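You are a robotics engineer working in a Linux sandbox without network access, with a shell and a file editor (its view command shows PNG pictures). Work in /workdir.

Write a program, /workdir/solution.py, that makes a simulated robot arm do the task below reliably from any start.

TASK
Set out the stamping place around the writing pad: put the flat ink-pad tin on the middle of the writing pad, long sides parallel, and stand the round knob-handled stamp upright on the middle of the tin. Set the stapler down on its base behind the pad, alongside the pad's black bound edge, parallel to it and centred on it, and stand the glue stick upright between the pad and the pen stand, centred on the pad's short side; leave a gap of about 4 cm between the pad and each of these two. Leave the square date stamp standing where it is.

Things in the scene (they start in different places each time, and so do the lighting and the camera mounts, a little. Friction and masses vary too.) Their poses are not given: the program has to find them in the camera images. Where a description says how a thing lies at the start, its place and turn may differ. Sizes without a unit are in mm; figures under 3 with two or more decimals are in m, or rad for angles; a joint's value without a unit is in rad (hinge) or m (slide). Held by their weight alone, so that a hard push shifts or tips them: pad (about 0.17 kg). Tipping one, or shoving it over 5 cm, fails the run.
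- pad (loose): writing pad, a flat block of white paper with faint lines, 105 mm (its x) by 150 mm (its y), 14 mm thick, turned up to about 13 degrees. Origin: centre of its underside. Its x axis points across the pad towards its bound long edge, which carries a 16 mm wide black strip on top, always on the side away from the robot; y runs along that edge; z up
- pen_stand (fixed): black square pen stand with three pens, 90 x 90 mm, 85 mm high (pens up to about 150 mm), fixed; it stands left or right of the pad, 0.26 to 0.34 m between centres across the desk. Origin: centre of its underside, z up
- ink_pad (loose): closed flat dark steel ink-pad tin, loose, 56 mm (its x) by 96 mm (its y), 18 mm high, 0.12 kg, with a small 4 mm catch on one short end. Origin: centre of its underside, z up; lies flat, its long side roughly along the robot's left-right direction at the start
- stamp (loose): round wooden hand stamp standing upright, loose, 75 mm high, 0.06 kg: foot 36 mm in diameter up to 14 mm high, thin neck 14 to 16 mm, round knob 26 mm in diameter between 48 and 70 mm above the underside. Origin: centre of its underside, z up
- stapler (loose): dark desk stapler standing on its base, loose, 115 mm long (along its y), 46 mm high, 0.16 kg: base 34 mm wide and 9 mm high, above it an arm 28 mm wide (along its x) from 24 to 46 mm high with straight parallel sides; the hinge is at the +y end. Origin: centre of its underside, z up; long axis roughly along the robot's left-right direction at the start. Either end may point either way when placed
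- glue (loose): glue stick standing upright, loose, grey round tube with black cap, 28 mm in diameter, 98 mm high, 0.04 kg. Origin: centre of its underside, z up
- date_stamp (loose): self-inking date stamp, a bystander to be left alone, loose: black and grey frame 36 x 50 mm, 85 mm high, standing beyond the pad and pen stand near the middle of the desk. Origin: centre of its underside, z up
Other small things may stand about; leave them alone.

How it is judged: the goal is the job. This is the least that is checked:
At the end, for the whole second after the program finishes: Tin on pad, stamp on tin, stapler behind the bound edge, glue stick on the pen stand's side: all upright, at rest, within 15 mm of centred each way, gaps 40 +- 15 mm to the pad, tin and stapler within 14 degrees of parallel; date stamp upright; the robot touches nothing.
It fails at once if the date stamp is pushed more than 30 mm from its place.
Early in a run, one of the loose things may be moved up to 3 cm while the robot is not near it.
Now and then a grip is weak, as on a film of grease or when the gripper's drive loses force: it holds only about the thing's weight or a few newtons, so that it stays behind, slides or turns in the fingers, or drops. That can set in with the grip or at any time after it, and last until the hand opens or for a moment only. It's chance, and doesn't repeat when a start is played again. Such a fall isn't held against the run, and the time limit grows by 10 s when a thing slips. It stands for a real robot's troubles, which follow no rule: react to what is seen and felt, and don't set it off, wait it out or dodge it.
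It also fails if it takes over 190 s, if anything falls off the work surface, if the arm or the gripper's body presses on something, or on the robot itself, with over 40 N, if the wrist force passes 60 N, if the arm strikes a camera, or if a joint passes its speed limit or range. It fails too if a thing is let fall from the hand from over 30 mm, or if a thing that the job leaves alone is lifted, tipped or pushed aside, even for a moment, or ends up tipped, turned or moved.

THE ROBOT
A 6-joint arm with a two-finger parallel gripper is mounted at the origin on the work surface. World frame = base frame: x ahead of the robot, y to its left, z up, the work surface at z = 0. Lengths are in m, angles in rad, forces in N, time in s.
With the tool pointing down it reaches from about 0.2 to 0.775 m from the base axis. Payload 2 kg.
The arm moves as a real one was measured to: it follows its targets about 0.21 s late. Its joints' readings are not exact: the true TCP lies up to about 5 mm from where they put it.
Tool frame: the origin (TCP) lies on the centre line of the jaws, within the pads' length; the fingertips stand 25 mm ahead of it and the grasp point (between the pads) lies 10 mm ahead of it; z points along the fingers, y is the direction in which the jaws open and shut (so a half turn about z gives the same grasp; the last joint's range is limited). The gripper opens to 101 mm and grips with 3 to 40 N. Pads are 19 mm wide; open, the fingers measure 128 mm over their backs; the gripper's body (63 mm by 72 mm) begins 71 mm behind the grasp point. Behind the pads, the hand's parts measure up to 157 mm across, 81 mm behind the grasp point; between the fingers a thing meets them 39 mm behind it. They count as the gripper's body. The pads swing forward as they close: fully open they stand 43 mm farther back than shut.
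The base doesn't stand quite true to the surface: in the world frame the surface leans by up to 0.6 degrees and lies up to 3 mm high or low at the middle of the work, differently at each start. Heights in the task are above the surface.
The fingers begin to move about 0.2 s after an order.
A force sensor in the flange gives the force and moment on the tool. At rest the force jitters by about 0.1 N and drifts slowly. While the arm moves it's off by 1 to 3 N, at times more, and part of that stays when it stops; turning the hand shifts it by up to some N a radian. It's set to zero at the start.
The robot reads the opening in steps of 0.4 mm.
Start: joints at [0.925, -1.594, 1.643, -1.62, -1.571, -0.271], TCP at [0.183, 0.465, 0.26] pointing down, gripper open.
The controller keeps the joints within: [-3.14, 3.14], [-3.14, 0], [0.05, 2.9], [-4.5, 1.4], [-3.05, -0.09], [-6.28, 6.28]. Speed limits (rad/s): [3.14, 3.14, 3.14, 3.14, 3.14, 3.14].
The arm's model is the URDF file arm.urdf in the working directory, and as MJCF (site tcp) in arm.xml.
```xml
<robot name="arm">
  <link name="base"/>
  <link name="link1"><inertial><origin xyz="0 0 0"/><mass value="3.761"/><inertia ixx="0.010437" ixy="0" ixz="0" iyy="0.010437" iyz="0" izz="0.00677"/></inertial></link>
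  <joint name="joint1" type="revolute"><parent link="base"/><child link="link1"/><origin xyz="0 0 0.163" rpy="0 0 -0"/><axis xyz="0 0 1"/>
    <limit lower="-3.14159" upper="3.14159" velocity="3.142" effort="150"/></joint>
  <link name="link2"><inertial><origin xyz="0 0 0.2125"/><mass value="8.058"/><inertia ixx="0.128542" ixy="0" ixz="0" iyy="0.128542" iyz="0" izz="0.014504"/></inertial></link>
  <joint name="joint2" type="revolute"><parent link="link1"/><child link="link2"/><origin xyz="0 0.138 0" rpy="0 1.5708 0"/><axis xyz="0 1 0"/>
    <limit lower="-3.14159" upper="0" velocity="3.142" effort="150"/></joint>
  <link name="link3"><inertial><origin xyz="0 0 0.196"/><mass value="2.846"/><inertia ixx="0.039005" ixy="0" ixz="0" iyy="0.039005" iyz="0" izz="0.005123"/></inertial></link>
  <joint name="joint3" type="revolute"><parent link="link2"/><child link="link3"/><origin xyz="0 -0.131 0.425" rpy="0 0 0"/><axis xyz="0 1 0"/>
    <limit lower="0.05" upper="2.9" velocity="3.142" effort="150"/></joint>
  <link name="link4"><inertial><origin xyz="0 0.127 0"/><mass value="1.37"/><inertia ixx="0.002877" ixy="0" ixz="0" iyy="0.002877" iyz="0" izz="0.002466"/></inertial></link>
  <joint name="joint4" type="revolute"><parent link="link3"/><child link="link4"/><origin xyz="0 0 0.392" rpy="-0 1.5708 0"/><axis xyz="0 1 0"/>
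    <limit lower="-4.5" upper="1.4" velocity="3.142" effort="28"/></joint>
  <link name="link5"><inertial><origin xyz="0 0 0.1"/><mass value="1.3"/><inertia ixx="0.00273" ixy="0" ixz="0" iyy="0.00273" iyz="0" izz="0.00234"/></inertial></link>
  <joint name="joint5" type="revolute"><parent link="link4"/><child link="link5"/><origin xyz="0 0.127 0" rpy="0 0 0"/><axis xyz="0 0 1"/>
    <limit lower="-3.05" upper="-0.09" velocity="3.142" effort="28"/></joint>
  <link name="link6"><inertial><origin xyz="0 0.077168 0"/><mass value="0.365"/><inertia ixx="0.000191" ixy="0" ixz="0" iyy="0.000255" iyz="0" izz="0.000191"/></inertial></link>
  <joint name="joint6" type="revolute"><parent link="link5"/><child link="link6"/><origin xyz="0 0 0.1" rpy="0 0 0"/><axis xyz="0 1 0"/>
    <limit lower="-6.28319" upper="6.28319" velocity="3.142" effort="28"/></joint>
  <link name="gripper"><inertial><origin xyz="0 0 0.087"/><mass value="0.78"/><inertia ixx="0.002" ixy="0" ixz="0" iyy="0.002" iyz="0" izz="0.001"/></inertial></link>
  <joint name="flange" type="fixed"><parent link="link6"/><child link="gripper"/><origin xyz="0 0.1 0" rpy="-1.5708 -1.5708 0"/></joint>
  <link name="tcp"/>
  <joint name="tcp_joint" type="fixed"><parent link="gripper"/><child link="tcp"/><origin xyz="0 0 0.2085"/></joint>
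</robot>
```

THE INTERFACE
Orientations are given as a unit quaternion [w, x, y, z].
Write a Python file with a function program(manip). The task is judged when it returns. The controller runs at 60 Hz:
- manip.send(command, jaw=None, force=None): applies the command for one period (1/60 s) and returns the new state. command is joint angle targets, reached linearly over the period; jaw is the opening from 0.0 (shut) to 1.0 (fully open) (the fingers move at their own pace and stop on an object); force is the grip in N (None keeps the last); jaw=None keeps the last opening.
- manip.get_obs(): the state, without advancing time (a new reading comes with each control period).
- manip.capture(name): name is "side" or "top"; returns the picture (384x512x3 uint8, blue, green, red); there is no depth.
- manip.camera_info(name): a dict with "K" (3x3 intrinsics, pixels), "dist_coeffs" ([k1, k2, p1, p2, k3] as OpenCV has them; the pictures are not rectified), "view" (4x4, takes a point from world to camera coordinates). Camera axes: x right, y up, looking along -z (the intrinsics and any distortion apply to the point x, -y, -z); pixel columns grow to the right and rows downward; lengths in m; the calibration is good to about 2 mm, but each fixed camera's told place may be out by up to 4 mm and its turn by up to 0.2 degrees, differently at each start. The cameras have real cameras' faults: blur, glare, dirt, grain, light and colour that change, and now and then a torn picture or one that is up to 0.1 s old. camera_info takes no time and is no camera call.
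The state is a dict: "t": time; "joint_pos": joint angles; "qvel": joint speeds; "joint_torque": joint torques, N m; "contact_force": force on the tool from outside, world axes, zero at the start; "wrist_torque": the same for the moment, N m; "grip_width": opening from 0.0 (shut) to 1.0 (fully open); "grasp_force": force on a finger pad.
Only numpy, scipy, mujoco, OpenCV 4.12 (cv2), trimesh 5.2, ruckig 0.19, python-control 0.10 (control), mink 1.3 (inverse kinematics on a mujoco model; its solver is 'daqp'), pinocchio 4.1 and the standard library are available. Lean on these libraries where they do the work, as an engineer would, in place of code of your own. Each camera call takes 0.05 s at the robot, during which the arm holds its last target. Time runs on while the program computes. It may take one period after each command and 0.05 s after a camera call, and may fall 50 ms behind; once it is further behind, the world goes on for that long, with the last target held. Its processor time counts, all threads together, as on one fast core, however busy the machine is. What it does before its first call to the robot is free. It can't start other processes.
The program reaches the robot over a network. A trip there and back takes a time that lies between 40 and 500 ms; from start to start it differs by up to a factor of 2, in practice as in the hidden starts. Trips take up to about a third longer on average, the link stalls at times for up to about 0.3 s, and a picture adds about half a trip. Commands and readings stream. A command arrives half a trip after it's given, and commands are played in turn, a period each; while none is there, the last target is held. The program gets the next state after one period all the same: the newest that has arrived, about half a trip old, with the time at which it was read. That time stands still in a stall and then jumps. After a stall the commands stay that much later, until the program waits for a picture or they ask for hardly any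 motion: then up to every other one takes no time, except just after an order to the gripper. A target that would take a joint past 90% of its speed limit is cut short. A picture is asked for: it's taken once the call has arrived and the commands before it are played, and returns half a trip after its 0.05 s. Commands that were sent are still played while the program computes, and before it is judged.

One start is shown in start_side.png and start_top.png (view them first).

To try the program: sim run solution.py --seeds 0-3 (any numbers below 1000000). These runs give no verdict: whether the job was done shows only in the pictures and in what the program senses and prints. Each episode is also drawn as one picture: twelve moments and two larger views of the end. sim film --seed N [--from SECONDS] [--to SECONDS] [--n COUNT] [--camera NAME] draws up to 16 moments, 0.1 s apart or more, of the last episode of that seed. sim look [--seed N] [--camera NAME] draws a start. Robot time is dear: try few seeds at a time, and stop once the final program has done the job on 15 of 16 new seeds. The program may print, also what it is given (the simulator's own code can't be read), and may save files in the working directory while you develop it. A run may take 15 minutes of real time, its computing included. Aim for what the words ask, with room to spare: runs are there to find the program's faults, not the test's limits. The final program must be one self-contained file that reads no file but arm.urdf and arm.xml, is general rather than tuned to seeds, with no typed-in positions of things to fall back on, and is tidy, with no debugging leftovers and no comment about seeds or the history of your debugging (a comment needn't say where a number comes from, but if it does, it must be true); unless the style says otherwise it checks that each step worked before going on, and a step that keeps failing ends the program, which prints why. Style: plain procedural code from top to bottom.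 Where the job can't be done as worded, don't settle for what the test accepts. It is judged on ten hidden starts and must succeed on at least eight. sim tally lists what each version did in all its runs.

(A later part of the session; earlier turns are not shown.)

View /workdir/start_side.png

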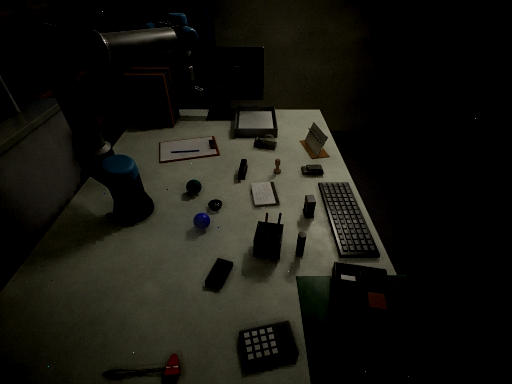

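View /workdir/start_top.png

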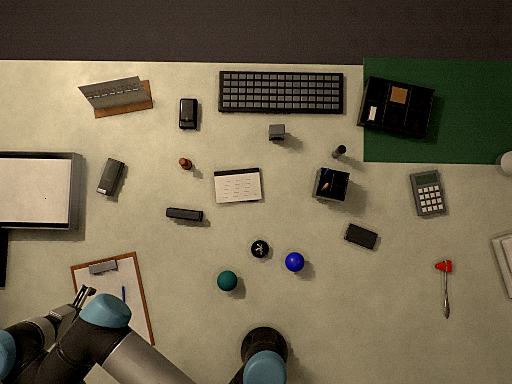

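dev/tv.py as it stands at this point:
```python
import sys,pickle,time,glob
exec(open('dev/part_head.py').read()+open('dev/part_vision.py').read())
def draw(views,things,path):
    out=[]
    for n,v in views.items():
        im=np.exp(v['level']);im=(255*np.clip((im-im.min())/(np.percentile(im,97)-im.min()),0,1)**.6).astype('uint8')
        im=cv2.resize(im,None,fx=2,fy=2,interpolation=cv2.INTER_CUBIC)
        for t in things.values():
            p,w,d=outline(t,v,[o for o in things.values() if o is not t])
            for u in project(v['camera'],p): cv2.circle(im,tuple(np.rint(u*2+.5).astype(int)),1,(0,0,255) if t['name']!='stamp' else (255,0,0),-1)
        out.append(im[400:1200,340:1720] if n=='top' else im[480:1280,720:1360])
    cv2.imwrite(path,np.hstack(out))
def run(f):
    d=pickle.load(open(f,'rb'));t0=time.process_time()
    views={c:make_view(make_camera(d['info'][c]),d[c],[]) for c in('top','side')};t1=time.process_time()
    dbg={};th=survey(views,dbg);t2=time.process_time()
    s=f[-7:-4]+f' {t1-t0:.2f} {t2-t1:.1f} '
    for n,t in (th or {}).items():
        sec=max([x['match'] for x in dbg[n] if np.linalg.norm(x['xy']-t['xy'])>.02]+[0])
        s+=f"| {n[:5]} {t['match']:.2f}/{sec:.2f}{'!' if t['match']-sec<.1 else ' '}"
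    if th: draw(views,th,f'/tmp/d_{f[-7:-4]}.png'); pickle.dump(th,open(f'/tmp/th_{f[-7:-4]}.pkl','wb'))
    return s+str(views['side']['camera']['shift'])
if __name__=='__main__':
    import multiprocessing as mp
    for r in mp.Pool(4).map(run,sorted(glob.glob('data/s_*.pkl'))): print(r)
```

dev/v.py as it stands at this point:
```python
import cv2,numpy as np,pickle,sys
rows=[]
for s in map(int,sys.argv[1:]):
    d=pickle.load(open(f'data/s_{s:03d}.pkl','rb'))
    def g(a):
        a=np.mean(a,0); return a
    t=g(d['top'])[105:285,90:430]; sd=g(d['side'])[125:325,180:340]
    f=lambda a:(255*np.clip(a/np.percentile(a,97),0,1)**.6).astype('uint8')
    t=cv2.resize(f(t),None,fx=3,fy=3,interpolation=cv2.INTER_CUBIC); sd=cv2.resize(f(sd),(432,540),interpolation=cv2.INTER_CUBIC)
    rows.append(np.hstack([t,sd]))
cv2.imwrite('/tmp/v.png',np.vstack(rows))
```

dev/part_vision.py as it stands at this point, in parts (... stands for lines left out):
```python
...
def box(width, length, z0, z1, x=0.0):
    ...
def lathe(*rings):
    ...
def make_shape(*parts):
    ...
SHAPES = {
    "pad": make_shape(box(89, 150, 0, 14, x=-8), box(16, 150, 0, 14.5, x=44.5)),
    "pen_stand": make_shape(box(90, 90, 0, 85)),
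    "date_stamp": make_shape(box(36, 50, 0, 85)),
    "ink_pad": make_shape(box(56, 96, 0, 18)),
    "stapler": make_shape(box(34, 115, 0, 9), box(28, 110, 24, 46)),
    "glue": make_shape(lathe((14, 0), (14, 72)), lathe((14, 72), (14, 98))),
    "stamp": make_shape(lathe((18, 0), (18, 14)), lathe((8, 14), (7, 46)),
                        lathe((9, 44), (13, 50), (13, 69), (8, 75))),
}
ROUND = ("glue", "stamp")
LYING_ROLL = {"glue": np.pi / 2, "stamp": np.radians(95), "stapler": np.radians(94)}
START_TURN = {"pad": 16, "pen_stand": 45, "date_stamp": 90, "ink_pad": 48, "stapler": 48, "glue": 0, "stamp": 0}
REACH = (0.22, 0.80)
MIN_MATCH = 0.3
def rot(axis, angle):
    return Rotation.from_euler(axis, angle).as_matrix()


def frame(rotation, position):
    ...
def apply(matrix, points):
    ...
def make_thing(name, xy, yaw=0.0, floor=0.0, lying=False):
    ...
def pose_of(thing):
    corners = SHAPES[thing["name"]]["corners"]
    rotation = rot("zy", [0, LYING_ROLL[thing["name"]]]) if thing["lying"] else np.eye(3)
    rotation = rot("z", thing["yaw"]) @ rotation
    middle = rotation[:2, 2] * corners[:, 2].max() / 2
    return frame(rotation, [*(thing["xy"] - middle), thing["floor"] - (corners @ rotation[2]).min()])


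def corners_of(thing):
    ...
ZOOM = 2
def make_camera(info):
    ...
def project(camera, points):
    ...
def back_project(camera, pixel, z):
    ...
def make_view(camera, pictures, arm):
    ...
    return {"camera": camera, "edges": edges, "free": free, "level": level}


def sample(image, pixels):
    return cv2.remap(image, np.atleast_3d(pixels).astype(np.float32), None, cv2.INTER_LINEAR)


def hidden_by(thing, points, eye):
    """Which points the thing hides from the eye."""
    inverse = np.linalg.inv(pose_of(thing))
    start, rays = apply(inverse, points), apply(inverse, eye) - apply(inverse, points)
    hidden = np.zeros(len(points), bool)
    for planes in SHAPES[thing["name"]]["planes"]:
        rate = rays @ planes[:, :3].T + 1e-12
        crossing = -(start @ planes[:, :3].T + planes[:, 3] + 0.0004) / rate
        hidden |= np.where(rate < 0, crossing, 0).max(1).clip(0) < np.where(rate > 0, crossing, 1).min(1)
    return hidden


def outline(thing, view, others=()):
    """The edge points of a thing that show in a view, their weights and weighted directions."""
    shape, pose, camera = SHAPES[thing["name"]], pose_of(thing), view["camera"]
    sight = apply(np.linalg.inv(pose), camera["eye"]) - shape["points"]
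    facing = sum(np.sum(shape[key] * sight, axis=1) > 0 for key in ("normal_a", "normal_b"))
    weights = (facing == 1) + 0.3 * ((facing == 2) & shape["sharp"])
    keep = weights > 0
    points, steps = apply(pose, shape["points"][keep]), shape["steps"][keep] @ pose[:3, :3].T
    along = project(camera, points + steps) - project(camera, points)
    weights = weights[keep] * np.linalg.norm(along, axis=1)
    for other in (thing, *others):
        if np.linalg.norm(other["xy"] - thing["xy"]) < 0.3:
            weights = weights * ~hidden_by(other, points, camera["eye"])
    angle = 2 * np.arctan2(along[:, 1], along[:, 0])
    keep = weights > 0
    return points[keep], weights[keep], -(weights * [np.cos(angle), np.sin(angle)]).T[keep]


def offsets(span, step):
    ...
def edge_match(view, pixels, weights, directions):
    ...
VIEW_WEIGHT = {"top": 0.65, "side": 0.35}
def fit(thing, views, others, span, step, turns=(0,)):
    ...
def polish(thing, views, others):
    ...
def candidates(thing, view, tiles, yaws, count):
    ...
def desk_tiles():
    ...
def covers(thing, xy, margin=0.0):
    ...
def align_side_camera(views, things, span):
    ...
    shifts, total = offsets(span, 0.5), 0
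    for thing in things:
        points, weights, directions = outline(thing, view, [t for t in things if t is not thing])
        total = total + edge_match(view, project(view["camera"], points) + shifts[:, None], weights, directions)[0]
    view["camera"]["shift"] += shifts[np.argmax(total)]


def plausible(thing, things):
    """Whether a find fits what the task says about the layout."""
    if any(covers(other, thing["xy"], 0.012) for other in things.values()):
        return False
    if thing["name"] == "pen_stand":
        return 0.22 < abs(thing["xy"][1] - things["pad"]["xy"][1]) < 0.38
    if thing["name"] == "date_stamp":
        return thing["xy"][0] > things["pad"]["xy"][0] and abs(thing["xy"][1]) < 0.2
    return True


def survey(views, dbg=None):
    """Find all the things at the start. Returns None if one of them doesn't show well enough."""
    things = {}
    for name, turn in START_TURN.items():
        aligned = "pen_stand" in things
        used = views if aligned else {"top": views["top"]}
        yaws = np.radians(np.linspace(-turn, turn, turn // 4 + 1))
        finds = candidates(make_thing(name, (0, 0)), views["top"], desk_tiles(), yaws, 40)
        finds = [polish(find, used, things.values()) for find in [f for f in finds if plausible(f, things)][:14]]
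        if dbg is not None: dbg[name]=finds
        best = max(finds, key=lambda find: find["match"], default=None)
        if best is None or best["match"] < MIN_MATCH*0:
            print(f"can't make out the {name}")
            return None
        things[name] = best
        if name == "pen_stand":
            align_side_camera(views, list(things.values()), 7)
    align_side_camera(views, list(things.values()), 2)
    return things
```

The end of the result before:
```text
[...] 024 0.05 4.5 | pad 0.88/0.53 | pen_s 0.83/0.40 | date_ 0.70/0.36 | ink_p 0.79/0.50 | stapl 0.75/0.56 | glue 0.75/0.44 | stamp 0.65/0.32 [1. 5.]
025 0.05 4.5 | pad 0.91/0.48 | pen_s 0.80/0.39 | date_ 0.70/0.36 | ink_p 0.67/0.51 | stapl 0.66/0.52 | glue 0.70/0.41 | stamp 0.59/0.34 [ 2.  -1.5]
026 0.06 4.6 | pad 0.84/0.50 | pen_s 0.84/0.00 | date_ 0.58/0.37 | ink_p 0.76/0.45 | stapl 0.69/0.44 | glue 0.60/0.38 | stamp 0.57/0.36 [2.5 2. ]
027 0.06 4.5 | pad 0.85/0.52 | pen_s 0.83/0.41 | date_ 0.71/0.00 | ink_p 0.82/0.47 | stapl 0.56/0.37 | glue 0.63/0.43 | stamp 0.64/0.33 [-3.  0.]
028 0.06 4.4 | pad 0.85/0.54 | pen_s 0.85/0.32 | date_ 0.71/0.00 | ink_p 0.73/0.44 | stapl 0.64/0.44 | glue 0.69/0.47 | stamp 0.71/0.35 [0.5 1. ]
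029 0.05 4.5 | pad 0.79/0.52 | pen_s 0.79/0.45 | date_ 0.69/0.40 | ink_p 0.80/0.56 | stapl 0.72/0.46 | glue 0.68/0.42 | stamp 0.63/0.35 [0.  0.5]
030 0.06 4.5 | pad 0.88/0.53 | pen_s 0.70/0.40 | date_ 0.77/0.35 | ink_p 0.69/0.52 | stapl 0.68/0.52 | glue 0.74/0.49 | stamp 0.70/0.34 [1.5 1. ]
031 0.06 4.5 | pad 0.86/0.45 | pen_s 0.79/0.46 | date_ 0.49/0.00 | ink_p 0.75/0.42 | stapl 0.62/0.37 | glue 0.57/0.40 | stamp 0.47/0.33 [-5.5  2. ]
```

```bash
cd /workdir; cat > dev/crops.py <<'E'
import sys,pickle,glob
exec(open('dev/part_head.py').read()+open('dev/part_vision.py').read())
name=sys.argv[1];seeds=list(map(int,sys.argv[2:])) or range(32);cells=[]
for s in seeds:
    d=pickle.load(open(f'data/s_{s:03d}.pkl','rb'));th=pickle.load(open(f'/tmp/th_{s:03d}.pkl','rb'))
    views={c:make_view(make_camera(d['info'][c]),d[c],[]) for c in('top','side')};align_side_camera(views,list(th.values()),7)
    t=th[name];cell=[]
    for n,v in views.items():
        u=np.rint(project(v['camera'],corners_of(t).mean(0))).astype(int);h=48
        im=np.exp(v['level'])[u[1]-h:u[1]+h,u[0]-h:u[0]+h];im=(255*np.clip((im-im.min())/(np.percentile(im,97)-im.min()),0,1)**.55).astype('uint8')
        im=cv2.resize(im,None,fx=2,fy=2,interpolation=cv2.INTER_CUBIC)
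        for p in project(v['camera'],outline(t,v)[0]): 
            a=np.rint((p-u+h)*2+.5).astype(int).clip(0,190);im[a[1]:a[1]+2,a[0]:a[0]+2]=(0,0,255) if name!='stamp' else (255,0,0)
        cell.append(im)
    c=np.hstack(cell);cv2.putText(c,f"{s} {t['match']:.2f}",(2,14),0,.5,(255,0,0),1);cells.append(c)
while len(cells)%4:cells.append(cells[0]*0)
cv2.imwrite(f'/tmp/c_{name}.png',np.vstack([np.hstack(cells[i:i+4]) for i in range(0,len(cells),4)]))
E
for n in stapler ink_pad glue stamp; do python dev/crops.py $n & done; wait
```

View /tmp/c_stapler.png

View /tmp/c_ink_pad.png

View /tmp/c_stamp.png

View /tmp/c_glue.png

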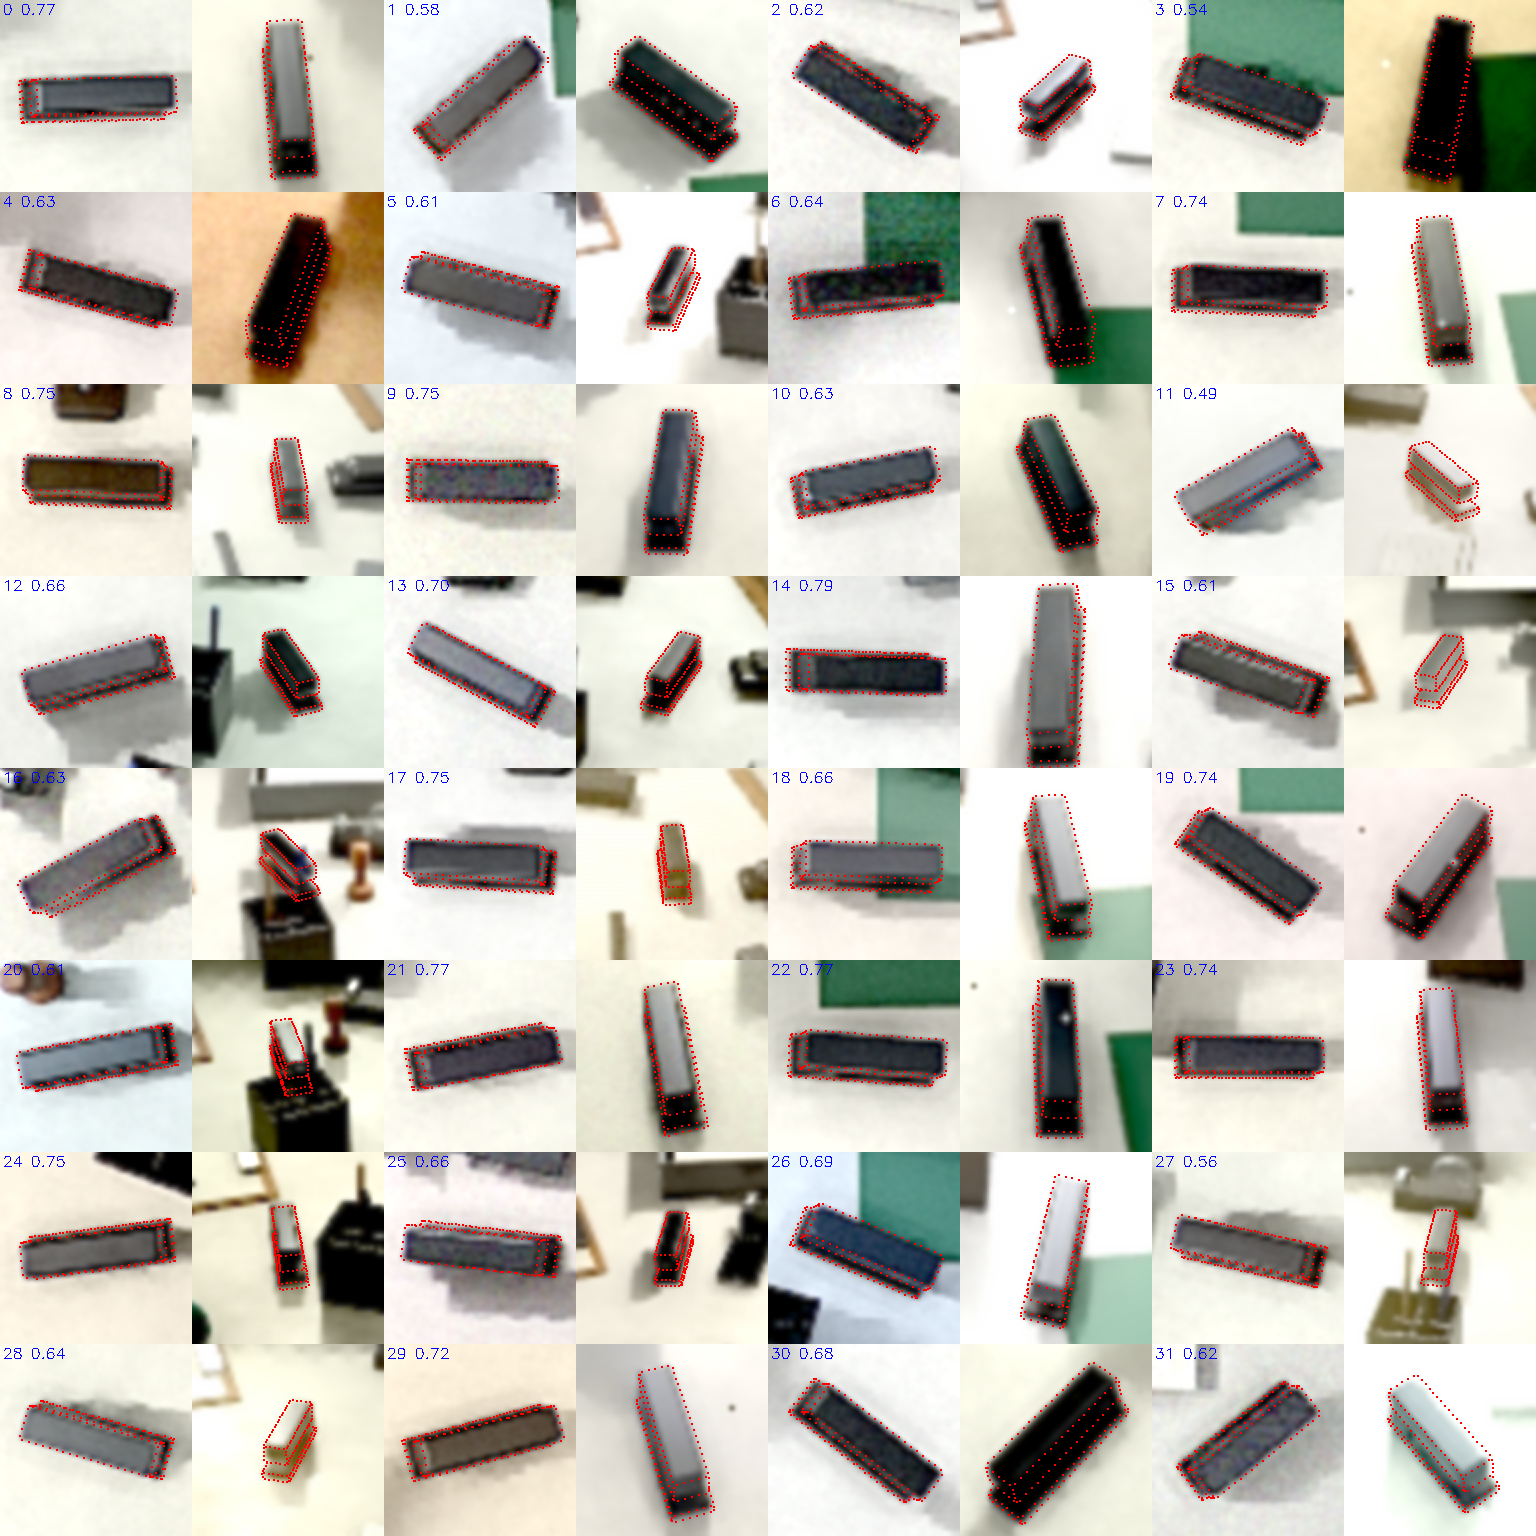

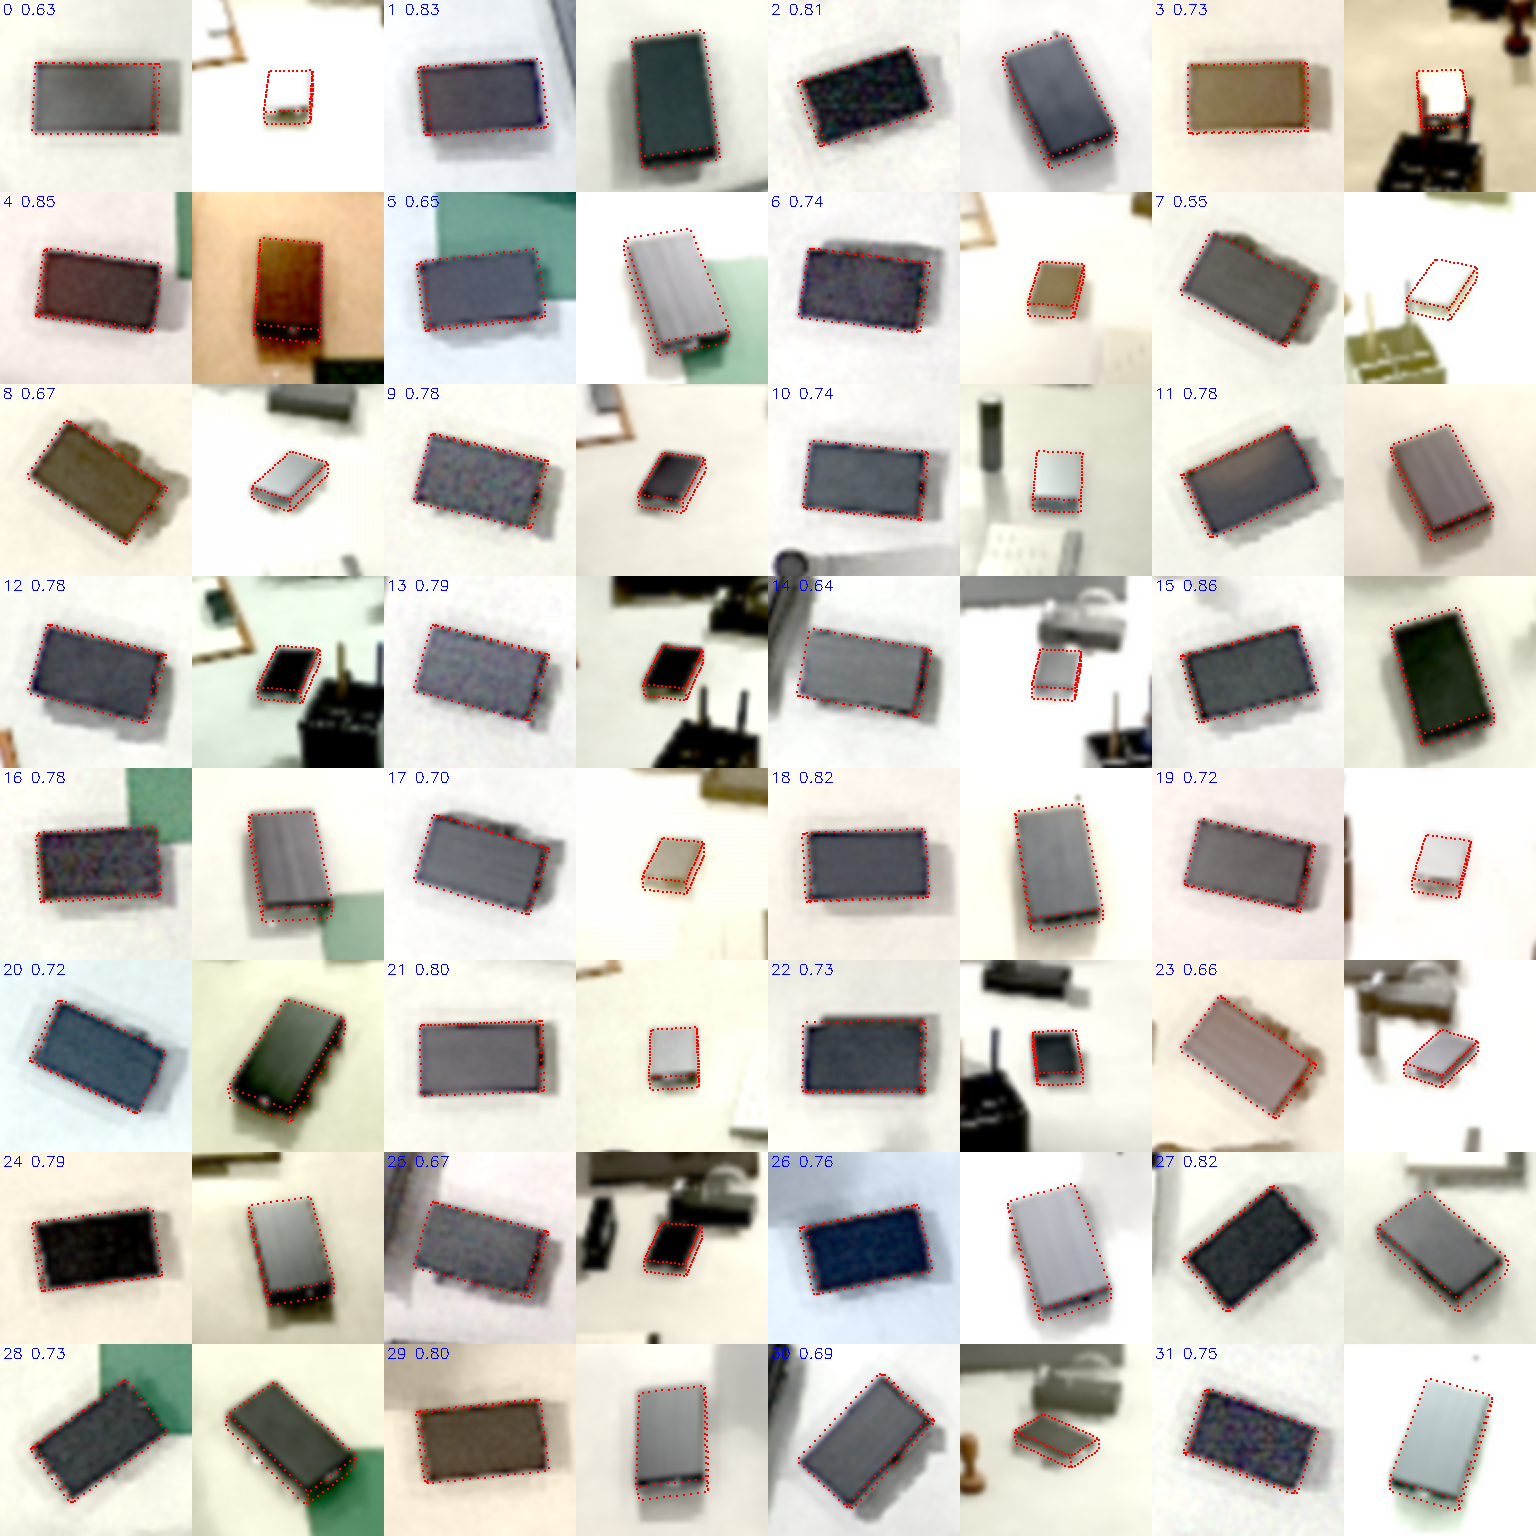

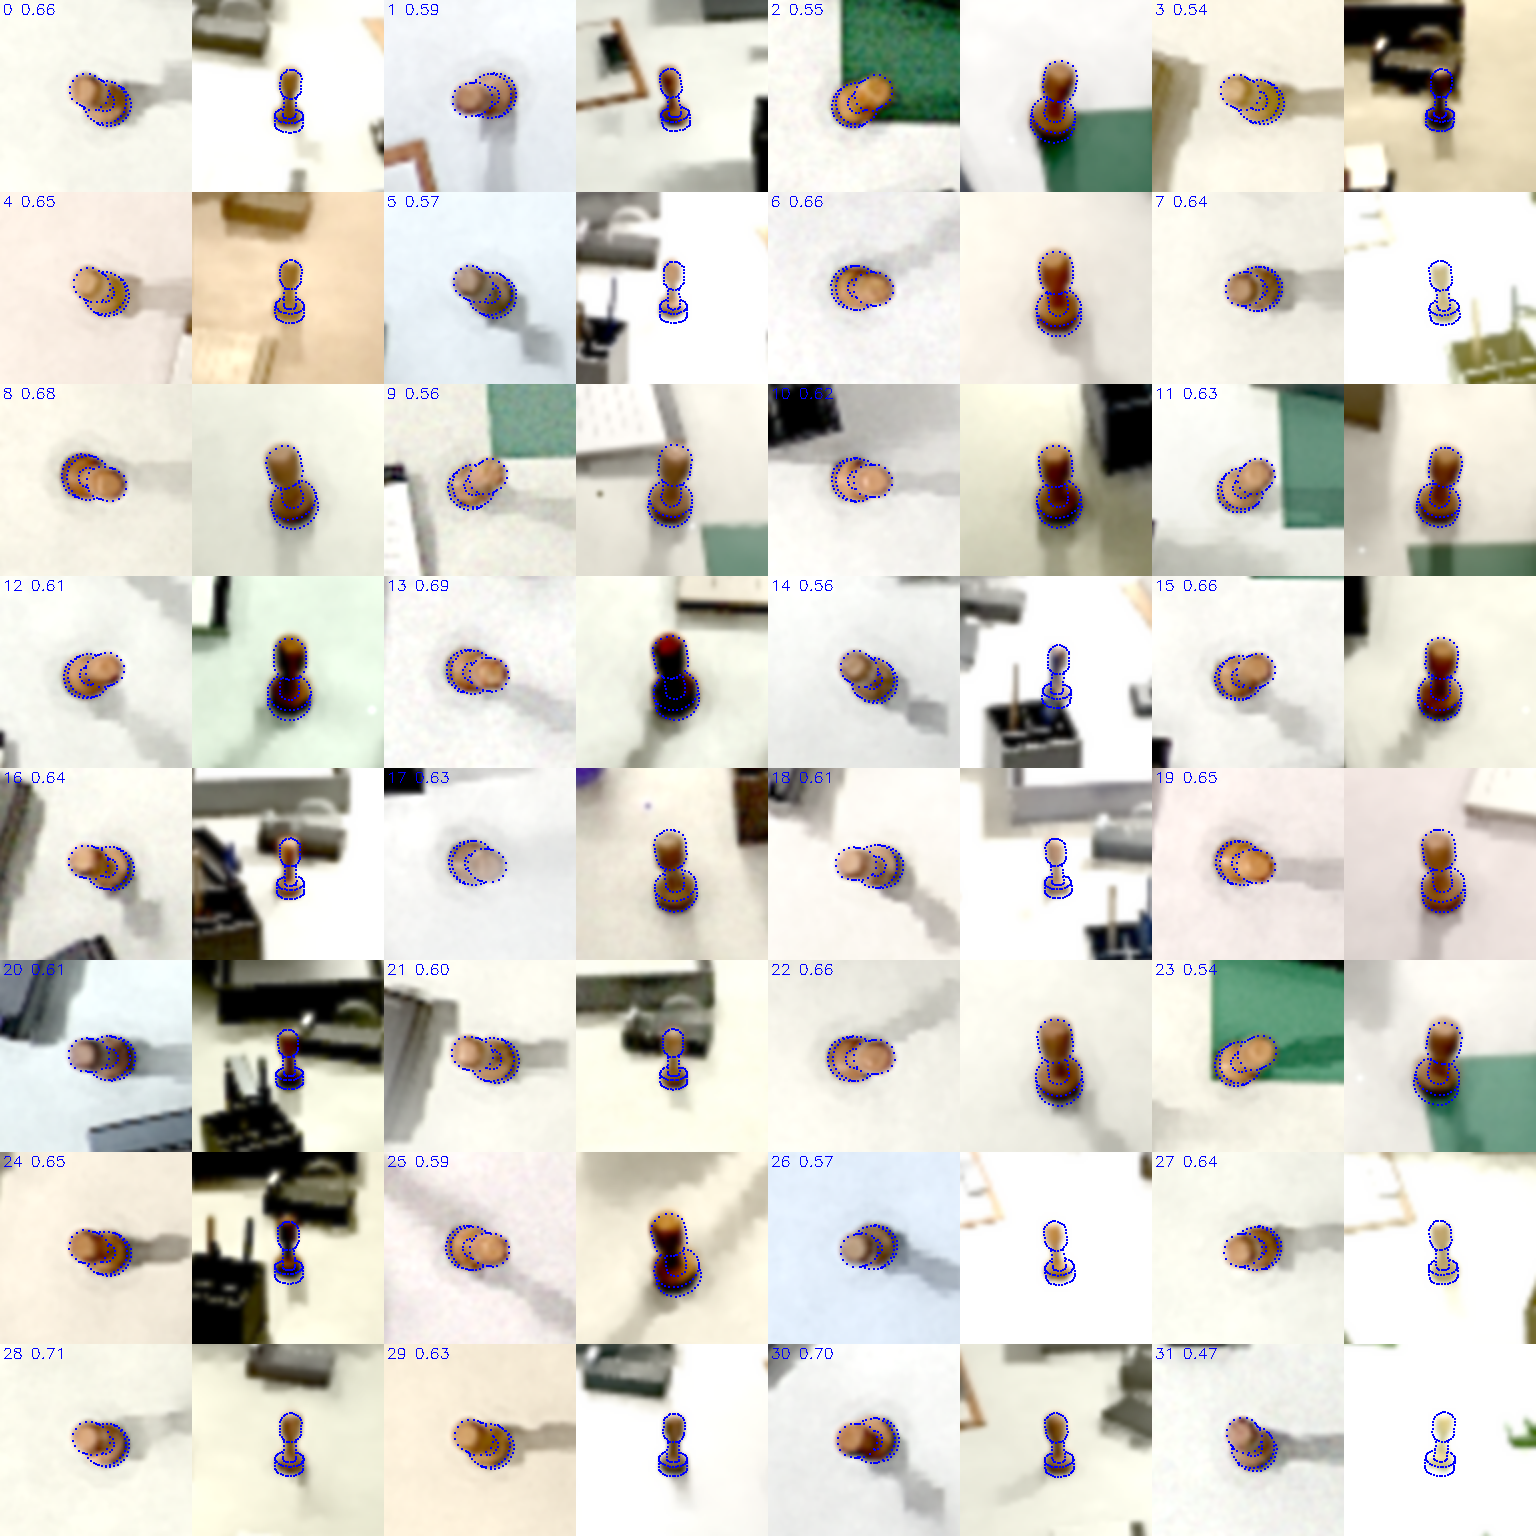

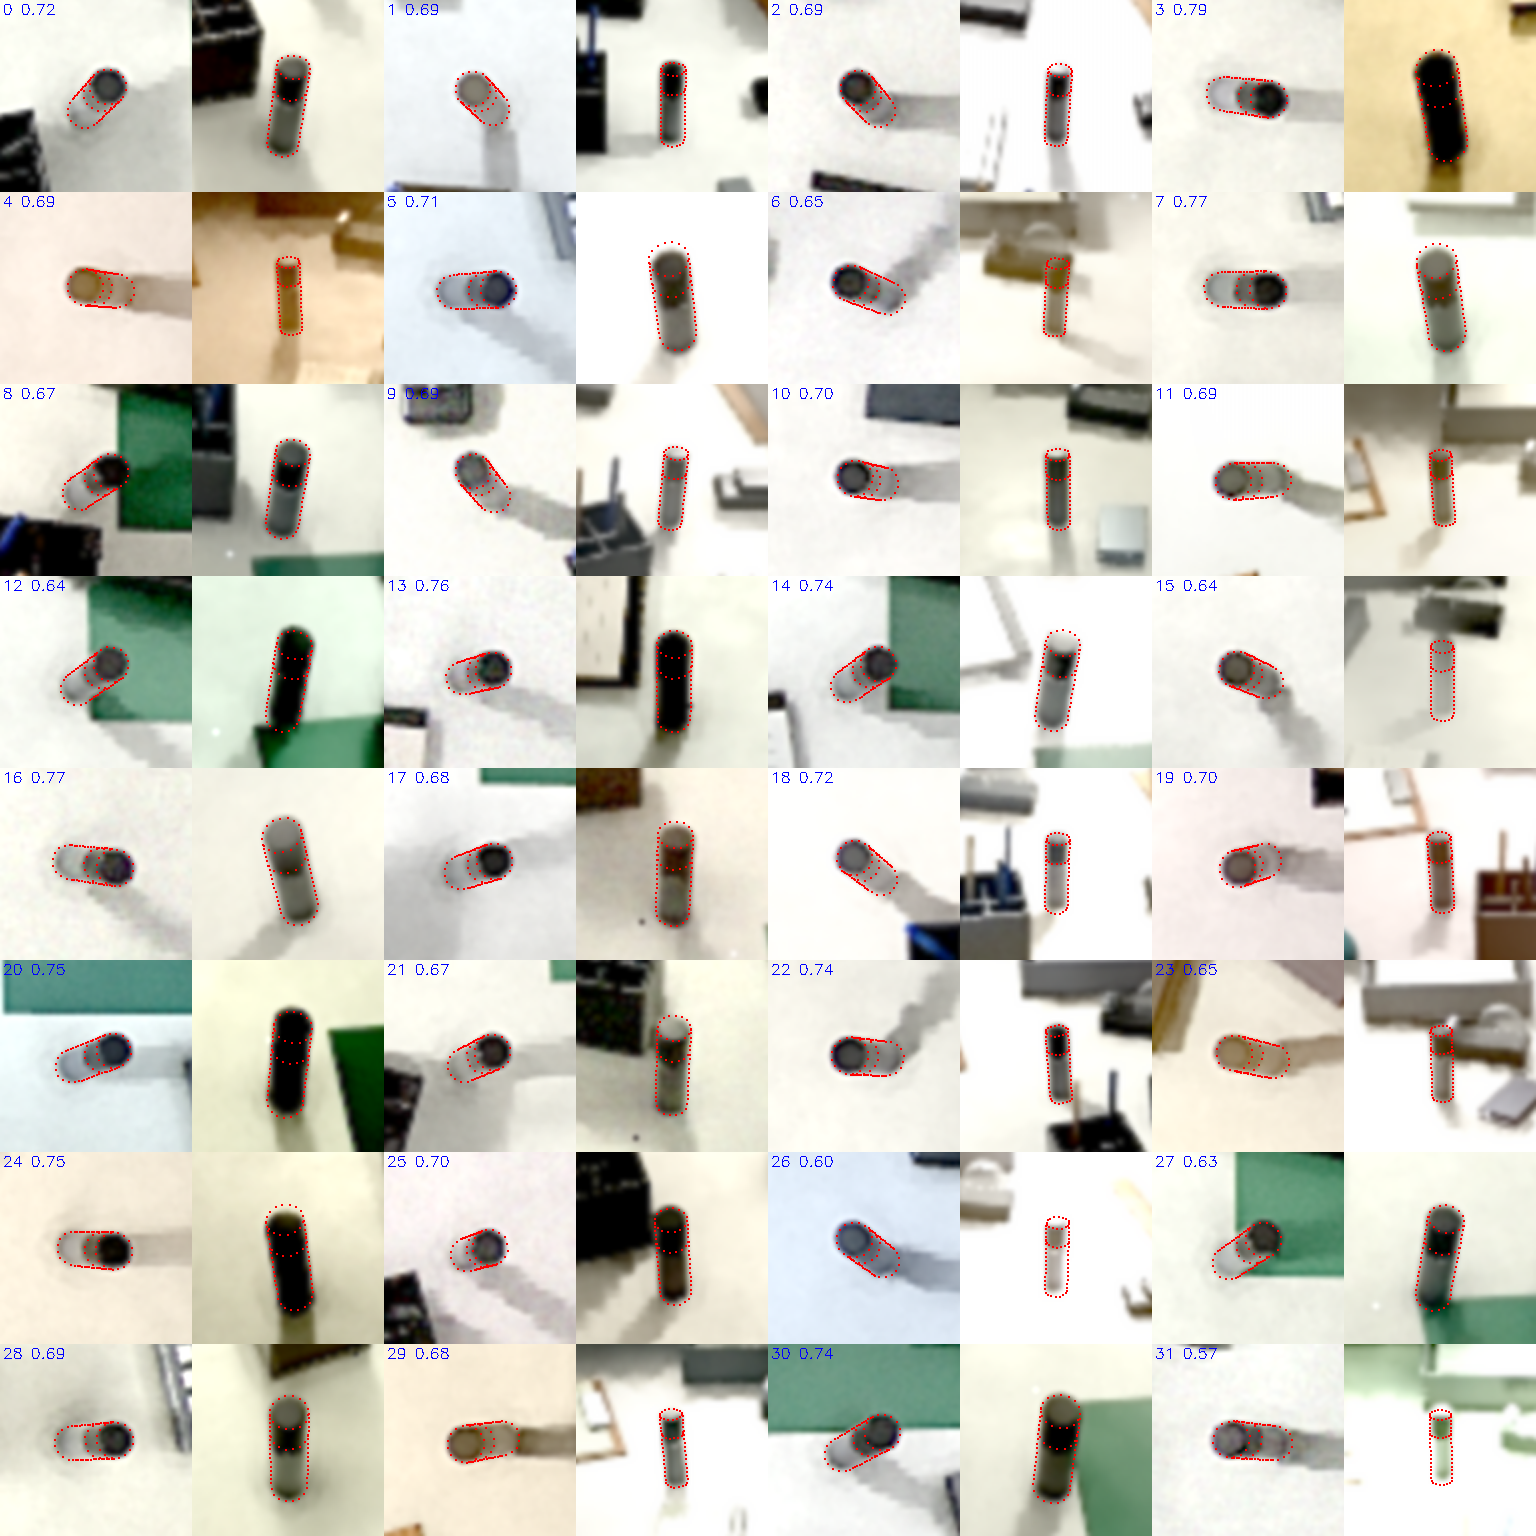

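```bash
cd /workdir; python - <<'E'
s=open('dev/part_vision.py').read()
s=s.replace('''    return Rotation.from_euler(axis, angle).as_matrix()
''','''    return cv2.Rodrigues(np.eye(3)["xyz".index(axis)] * angle)[0]
''')
s=s.replace('''rot("zy", [0, LYING_ROLL[thing["name"]]])''','''rot("y", LYING_ROLL[thing["name"]])''')
s=s.replace("(14, 72)","(14, 69)")
s=s.replace('''def hidden_by(thing, points, eye):
    """Which points the thing hides from the eye."""
    inverse = np.linalg.inv(pose_of(thing))
    start, rays = apply(inverse, points), apply(inverse, eye) - apply(inverse, points)
''','''def crosses(thing, points, rays):
    """Which of the rays from the points pass through the thing."""
    inverse = np.linalg.inv(pose_of(thing))
    start, rays = apply(inverse, points), rays @ inverse[:3, :3].T
''')
s=s.replace('''    weights = (facing == 1) + 0.3 * ((facing == 2) & shape["sharp"])
    keep = weights > 0
''','''    keep = (facing == 1) | ((facing == 2) & shape["sharp"])
''')
s=s.replace('''    weights = weights[keep] * np.linalg.norm(along, axis=1)
''','''    rays = camera["eye"] - points
    inner = (facing[keep] == 2) | crosses(thing, points, -rays)
    weights = np.where(inner, 0.3, 1.0) * np.linalg.norm(along, axis=1)
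''')
s=s.replace('''~hidden_by(other, points, camera["eye"])''','''~crosses(other, points, rays)''')
s=s.replace('''def plausible(''','''def merit(thing, view):
    """The match, marked down where the surroundings are so full of edges that anything would match."""
    pixels = project(view["camera"], corners_of(thing))
    corner = np.rint(pixels.mean(axis=0)).astype(int) - 64
    body = np.ones((128, 128), np.uint8)
    cv2.fillConvexPoly(body, cv2.convexHull(np.rint(pixels - corner).astype(np.int32)), 0)
    distance = cv2.distanceTransform(body, cv2.DIST_L2, 3)
    band = np.argwhere((distance > 4) & (distance < 11))[:, ::-1] + corner
    return thing["match"] - 0.7 * np.linalg.norm(sample(view["edges"], band[None]), axis=2).mean()


def plausible(''')
s=s.replace('''best = max(finds, key=lambda find: find["match"], default=None)''','''best = max(finds, key=lambda find: merit(find, views["top"]), default=None)''')
open('dev/part_vision.py','w').write(s)
s=open('dev/tv.py').read()
s=s.replace('''sec=max([x['match'] for''','''m=merit(t,views['top']);sec=max([merit(x,views['top']) for''').replace("{t['match']:.2f}/{sec:.2f}{'!' if t['match']-sec<.1","{t['match']:.2f} {m:.2f}/{sec:.2f}{'!' if m-sec<.13")
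s=s.replace("    if th: draw","    old=pickle.load(open(f'/tmp/th_{f[-7:-4]}.pkl','rb'));s+=' d%.1f'%(1000*max(np.linalg.norm(old[n]['xy']-th[n]['xy']) for n in th))\n    if th: draw")
open('dev/tv.py','w').write(s)
E
OMP_NUM_THREADS=1 OPENBLAS_NUM_THREADS=1 python dev/tv.py; python - <<'E'
import pickle,numpy as np
T=[pickle.load(open(f'/tmp/th_{s:03d}.pkl','rb')) for s in range(32)]
for n in T[0]:
    a=np.array([[*t[n]['xy'],abs(t[n]['xy'][1]),np.linalg.norm(t[n]['xy']),np.degrees(t[n]['yaw'])] for t in T]);print(n,a.min(0).round(2),a.max(0).round(2))
E
```

```text
000 0.12 4.4 | pad 0.66 0.54/0.36 | pen_s 0.69 0.57/0.18 | date_ 0.72 0.62/0.00 | ink_p 0.63 0.48/0.30 | stapl 0.82 0.70/0.26 | glue 0.74 0.60/0.30 | stamp 0.76 0.61/0.06  d1.1[-2.  1.]
001 0.08 4.4 | pad 0.77 0.60/0.38 | pen_s 0.71 0.56/0.27 | date_ 0.74 0.63/0.03 | ink_p 0.83 0.65/0.34 | stapl 0.64 0.47/0.27 | glue 0.76 0.65/0.06 | stamp 0.72 0.58/0.06  d0.9[2.5 4. ]
002 0.11 4.5 | pad 0.71 0.53/0.30 | pen_s 0.86 0.72/0.18 | date_ 0.71 0.57/0.00 | ink_p 0.81 0.58/0.29 | stapl 0.68 0.47/0.18 | glue 0.73 0.58/0.15 | stamp 0.65 0.42/0.08  d1.1[-1.  0.]
003 0.06 4.4 | pad 0.84 0.65/0.37 | pen_s 0.89 0.75/0.28 | date_ 0.61 0.48/0.00 | ink_p 0.73 0.58/0.43 | stapl 0.58 0.38/0.18 | glue 0.82 0.70/0.20 | stamp 0.63 0.46/0.14  d0.9[0.5 1.5]
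004 0.11 4.5 | pad 0.79 0.63/0.36 | pen_s 0.72 0.60/0.24 | date_ 0.69 0.57/0.00 | ink_p 0.86 0.69/0.34 | stapl 0.71 0.55/0.37 | glue 0.71 0.61/0.38 | stamp 0.74 0.60/0.13  d1.2[ 0.  -0.5]
005 0.06 4.4 | pad 0.80 0.58/0.39 | pen_s 0.76 0.63/0.35 | date_ 0.63 0.51/0.00 | ink_p 0.64 0.42/0.23 | stapl 0.67 0.53/0.13 | glue 0.74 0.63/0.28 | stamp 0.67 0.54/0.04  d1.0[-0.5  0.5]
006 0.11 4.5 | pad 0.70 0.49/0.33 | pen_s 0.71 0.56/0.25 | date_ 0.74 0.61/0.00 | ink_p 0.74 0.48/0.23 | stapl 0.68 0.48/0.23 | glue 0.70 0.56/0.33 | stamp 0.77 0.63/0.03  d0.5[ 1.5 -2. ]
007 0.07 4.5 | pad 0.78 0.61/0.40 | pen_s 0.86 0.72/0.28 | date_ 0.67 0.56/0.00 | ink_p 0.55 0.32/0.28!| stapl 0.79 0.66/0.25 | glue 0.83 0.72/0.33 | stamp 0.71 0.55/0.23  d0.9[-1.  -0.5]
008 0.05 4.4 | pad 0.78 0.60/0.28 | pen_s 0.86 0.69/0.29 | date_ 0.71 0.56/0.00 | ink_p 0.67 0.42/0.33!| stapl 0.79 0.63/0.22 | glue 0.69 0.44/0.22 | stamp 0.80 0.66/0.06  d0.7[0. 2.]
009 0.05 4.5 | pad 0.83 0.62/0.30 | pen_s 0.79 0.62/0.13 | date_ 0.62 0.49/0.00 | ink_p 0.78 0.61/0.24 | stapl 0.79 0.62/0.17 | glue 0.73 0.57/0.05 | stamp 0.65 0.44/0.01  d1.0[-4.  1.]
010 0.05 4.4 | pad 0.80 0.62/0.38 | pen_s 0.87 0.74/0.22 | date_ 0.71 0.60/0.25 | ink_p 0.74 0.57/0.36 | stapl 0.72 0.60/0.42 | glue 0.73 0.61/0.29 | stamp 0.71 0.56/0.10  d1.1[-0.5 -2.5]
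011 0.05 4.5 | pad 0.64 0.54/0.38 | pen_s 0.80 0.73/0.22 | date_ 0.62 0.54/0.07 | ink_p 0.79 0.61/0.29 | stapl 0.53 0.43/0.28 | glue 0.75 0.68/0.21 | stamp 0.74 0.59/0.09  d1.1[2.5 0.5]
012 0.05 4.4 | pad 0.88 0.64/0.31 | pen_s 0.87 0.69/0.17 | date_ 0.65 0.38/0.00 | ink_p 0.78 0.55/0.29 | stapl 0.70 0.56/0.22 | glue 0.67 0.50/0.25 | stamp 0.75 0.62/0.06  d0.8[-3.5  0. ]
013 0.05 4.5 | pad 0.79 0.56/0.34 | pen_s 0.84 0.68/0.23 | date_ 0.71 0.56/0.00 | ink_p 0.79 0.59/0.24 | stapl 0.74 0.62/0.32 | glue 0.79 0.65/0.26 | stamp 0.77 0.62/0.00  d2.1[-2.5  0.5]
014 0.05 4.5 | pad 0.84 0.61/0.32 | pen_s 0.80 0.64/0.32 | date_ 0.60 0.42/0.00 | ink_p 0.64 0.37/0.28!| stapl 0.81 0.67/0.25 | glue 0.76 0.58/0.30 | stamp 0.70 0.56/0.07  d1.5[0.5 3. ]
015 0.05 4.6 | pad 0.84 0.62/0.39 | pen_s 0.84 0.71/0.17 | date_ 0.71 0.57/0.00 | ink_p 0.86 0.67/0.31 | stapl 0.65 0.48/0.16 | glue 0.69 0.56/0.24 | stamp 0.76 0.63/0.04  d1.3[-0.5  2.5]
016 0.05 4.8 | pad 0.89 0.62/0.40 | pen_s 0.77 0.60/0.37 | date_ 0.68 0.51/0.00 | ink_p 0.78 0.52/0.19 | stapl 0.64 0.50/0.17 | glue 0.80 0.66/0.27 | stamp 0.70 0.55/0.08  d0.9[ 0.5 -0.5]
017 0.05 4.5 | pad 0.73 0.54/0.40 | pen_s 0.85 0.72/0.27 | date_ 0.69 0.57/0.00 | ink_p 0.70 0.46/0.29 | stapl 0.78 0.60/0.26 | glue 0.72 0.59/0.28 | stamp 0.71 0.59/0.09  d0.4[1.5 1.5]
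018 0.05 4.5 | pad 0.80 0.63/0.27 | pen_s 0.80 0.66/0.37 | date_ 0.57 0.41/0.00 | ink_p 0.82 0.64/0.26 | stapl 0.70 0.51/0.23 | glue 0.75 0.67/0.30 | stamp 0.70 0.56/0.03  d1.7[-1. -2.]
019 0.05 4.5 | pad 0.82 0.63/0.33 | pen_s 0.84 0.72/0.33 | date_ 0.67 0.54/0.20 | ink_p 0.72 0.56/0.28 | stapl 0.77 0.59/0.22 | glue 0.73 0.59/0.28 | stamp 0.71 0.59/0.05  d1.1[-1.  2.]
020 0.05 4.5 | pad 0.83 0.65/0.36 | pen_s 0.79 0.61/0.30 | date_ 0.67 0.56/0.00 | ink_p 0.72 0.53/0.34 | stapl 0.64 0.48/0.18 | glue 0.78 0.61/0.23 | stamp 0.70 0.50/0.05  d1.3[-0.5  1.5]
021 0.05 4.5 | pad 0.78 0.60/0.42 | pen_s 0.76 0.61/0.23 | date_ 0.73 0.61/0.00 | ink_p 0.80 0.63/0.39 | stapl 0.76 0.62/0.28 | glue 0.69 0.55/0.21 | stamp 0.69 0.47/0.07  d0.7[-2.5  2.5]
022 0.05 4.6 | pad 0.77 0.56/0.36 | pen_s 0.80 0.67/0.26 | date_ 0.77 0.65/0.00 | ink_p 0.73 0.55/0.28 | stapl 0.82 0.66/0.23 | glue 0.79 0.67/0.32 | stamp 0.77 0.65/0.12  d0.5[-1.  0.]
023 0.05 4.5 | pad 0.82 0.64/0.36 | pen_s 0.70 0.57/0.19 | date_ 0.65 0.52/0.00 | ink_p 0.66 0.45/0.37!| stapl 0.77 0.60/0.40 | glue 0.68 0.56/0.17 | stamp 0.61 0.42/0.08  d3.3[-3.  0.]
024 0.05 4.6 | pad 0.87 0.68/0.41 | pen_s 0.83 0.67/0.31 | date_ 0.70 0.58/0.00 | ink_p 0.79 0.61/0.38 | stapl 0.77 0.62/0.35 | glue 0.78 0.67/0.29 | stamp 0.72 0.57/0.19  d0.5[0.5 5. ]
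025 0.06 4.8 | pad 0.91 0.63/0.34 | pen_s 0.80 0.65/0.18 | date_ 0.70 0.56/0.00 | ink_p 0.67 0.37/0.28!| stapl 0.71 0.54/0.21 | glue 0.73 0.60/0.09 | stamp 0.70 0.54/0.08  d1.0[ 2.  -1.5]
026 0.05 4.6 | pad 0.82 0.61/0.33 | pen_s 0.84 0.73/0.00 | date_ 0.58 0.46/0.00 | ink_p 0.76 0.53/0.24 | stapl 0.72 0.57/0.21 | glue 0.62 0.49/0.27 | stamp 0.66 0.50/0.09  d1.3[2.5 2. ]
027 0.05 4.7 | pad 0.83 0.66/0.32 | pen_s 0.83 0.68/0.23 | date_ 0.71 0.59/0.00 | ink_p 0.82 0.61/0.27 | stapl 0.63 0.41/0.22 | glue 0.66 0.46/0.30 | stamp 0.70 0.54/0.04  d1.1[-3.  -0.5]
028 0.05 4.6 | pad 0.83 0.63/0.29 | pen_s 0.85 0.73/0.23 | date_ 0.71 0.59/0.00 | ink_p 0.73 0.50/0.25 | stapl 0.67 0.50/0.18 | glue 0.73 0.59/0.34 | stamp 0.78 0.64/0.04  d1.7[0.5 1. ]
029 0.05 4.7 | pad 0.79 0.58/0.39 | pen_s 0.79 0.66/0.25 | date_ 0.69 0.53/0.02 | ink_p 0.79 0.61/0.39 | stapl 0.74 0.55/0.27 | glue 0.73 0.61/0.30 | stamp 0.73 0.59/0.04  d1.5[0.5 0.5]
030 0.05 4.6 | pad 0.86 0.62/0.40 | pen_s 0.70 0.57/0.30 | date_ 0.77 0.65/0.00 | ink_p 0.69 0.46/0.25 | stapl 0.77 0.64/0.16 | glue 0.75 0.57/0.36 | stamp 0.79 0.63/0.08  d0.8[1.5 1. ]
031 0.05 4.7 | pad 0.85 0.67/0.32 | pen_s 0.79 0.65/0.27 | date_ 0.49 0.34/0.00 | ink_p 0.75 0.58/0.23 | stapl 0.66 0.51/0.24 | glue 0.61 0.48/0.20 | stamp 0.55 0.39/0.20  d1.8[-5.   1.5]
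pad [  0.41  -0.25   0.06   0.44 -12.6 ] [ 0.58  0.22  0.25  0.59 11.3 ]
pen_stand [  0.4   -0.26   0.05   0.42 -22.15] [ 0.58  0.24  0.26  0.62 22.15]
date_stamp [  0.64  -0.03   0.     0.64 -22.85] [ 0.73  0.05  0.05  0.73 24.55]
ink_pad [  0.33  -0.41   0.23   0.43 -34.5 ] [ 0.62  0.43  0.43  0.72 46.3 ]
stapler [  0.33  -0.46   0.23   0.44 -40.  ] [ 0.67  0.48  0.48  0.72 40.  ]
glue [ 0.34 -0.43  0.22  0.43  0.  ] [0.66 0.45 0.45 0.72 0.  ]
stamp [ 0.31 -0.37  0.22  0.45  0.  ] [0.65 0.44 0.44 0.72 0.  ]
```

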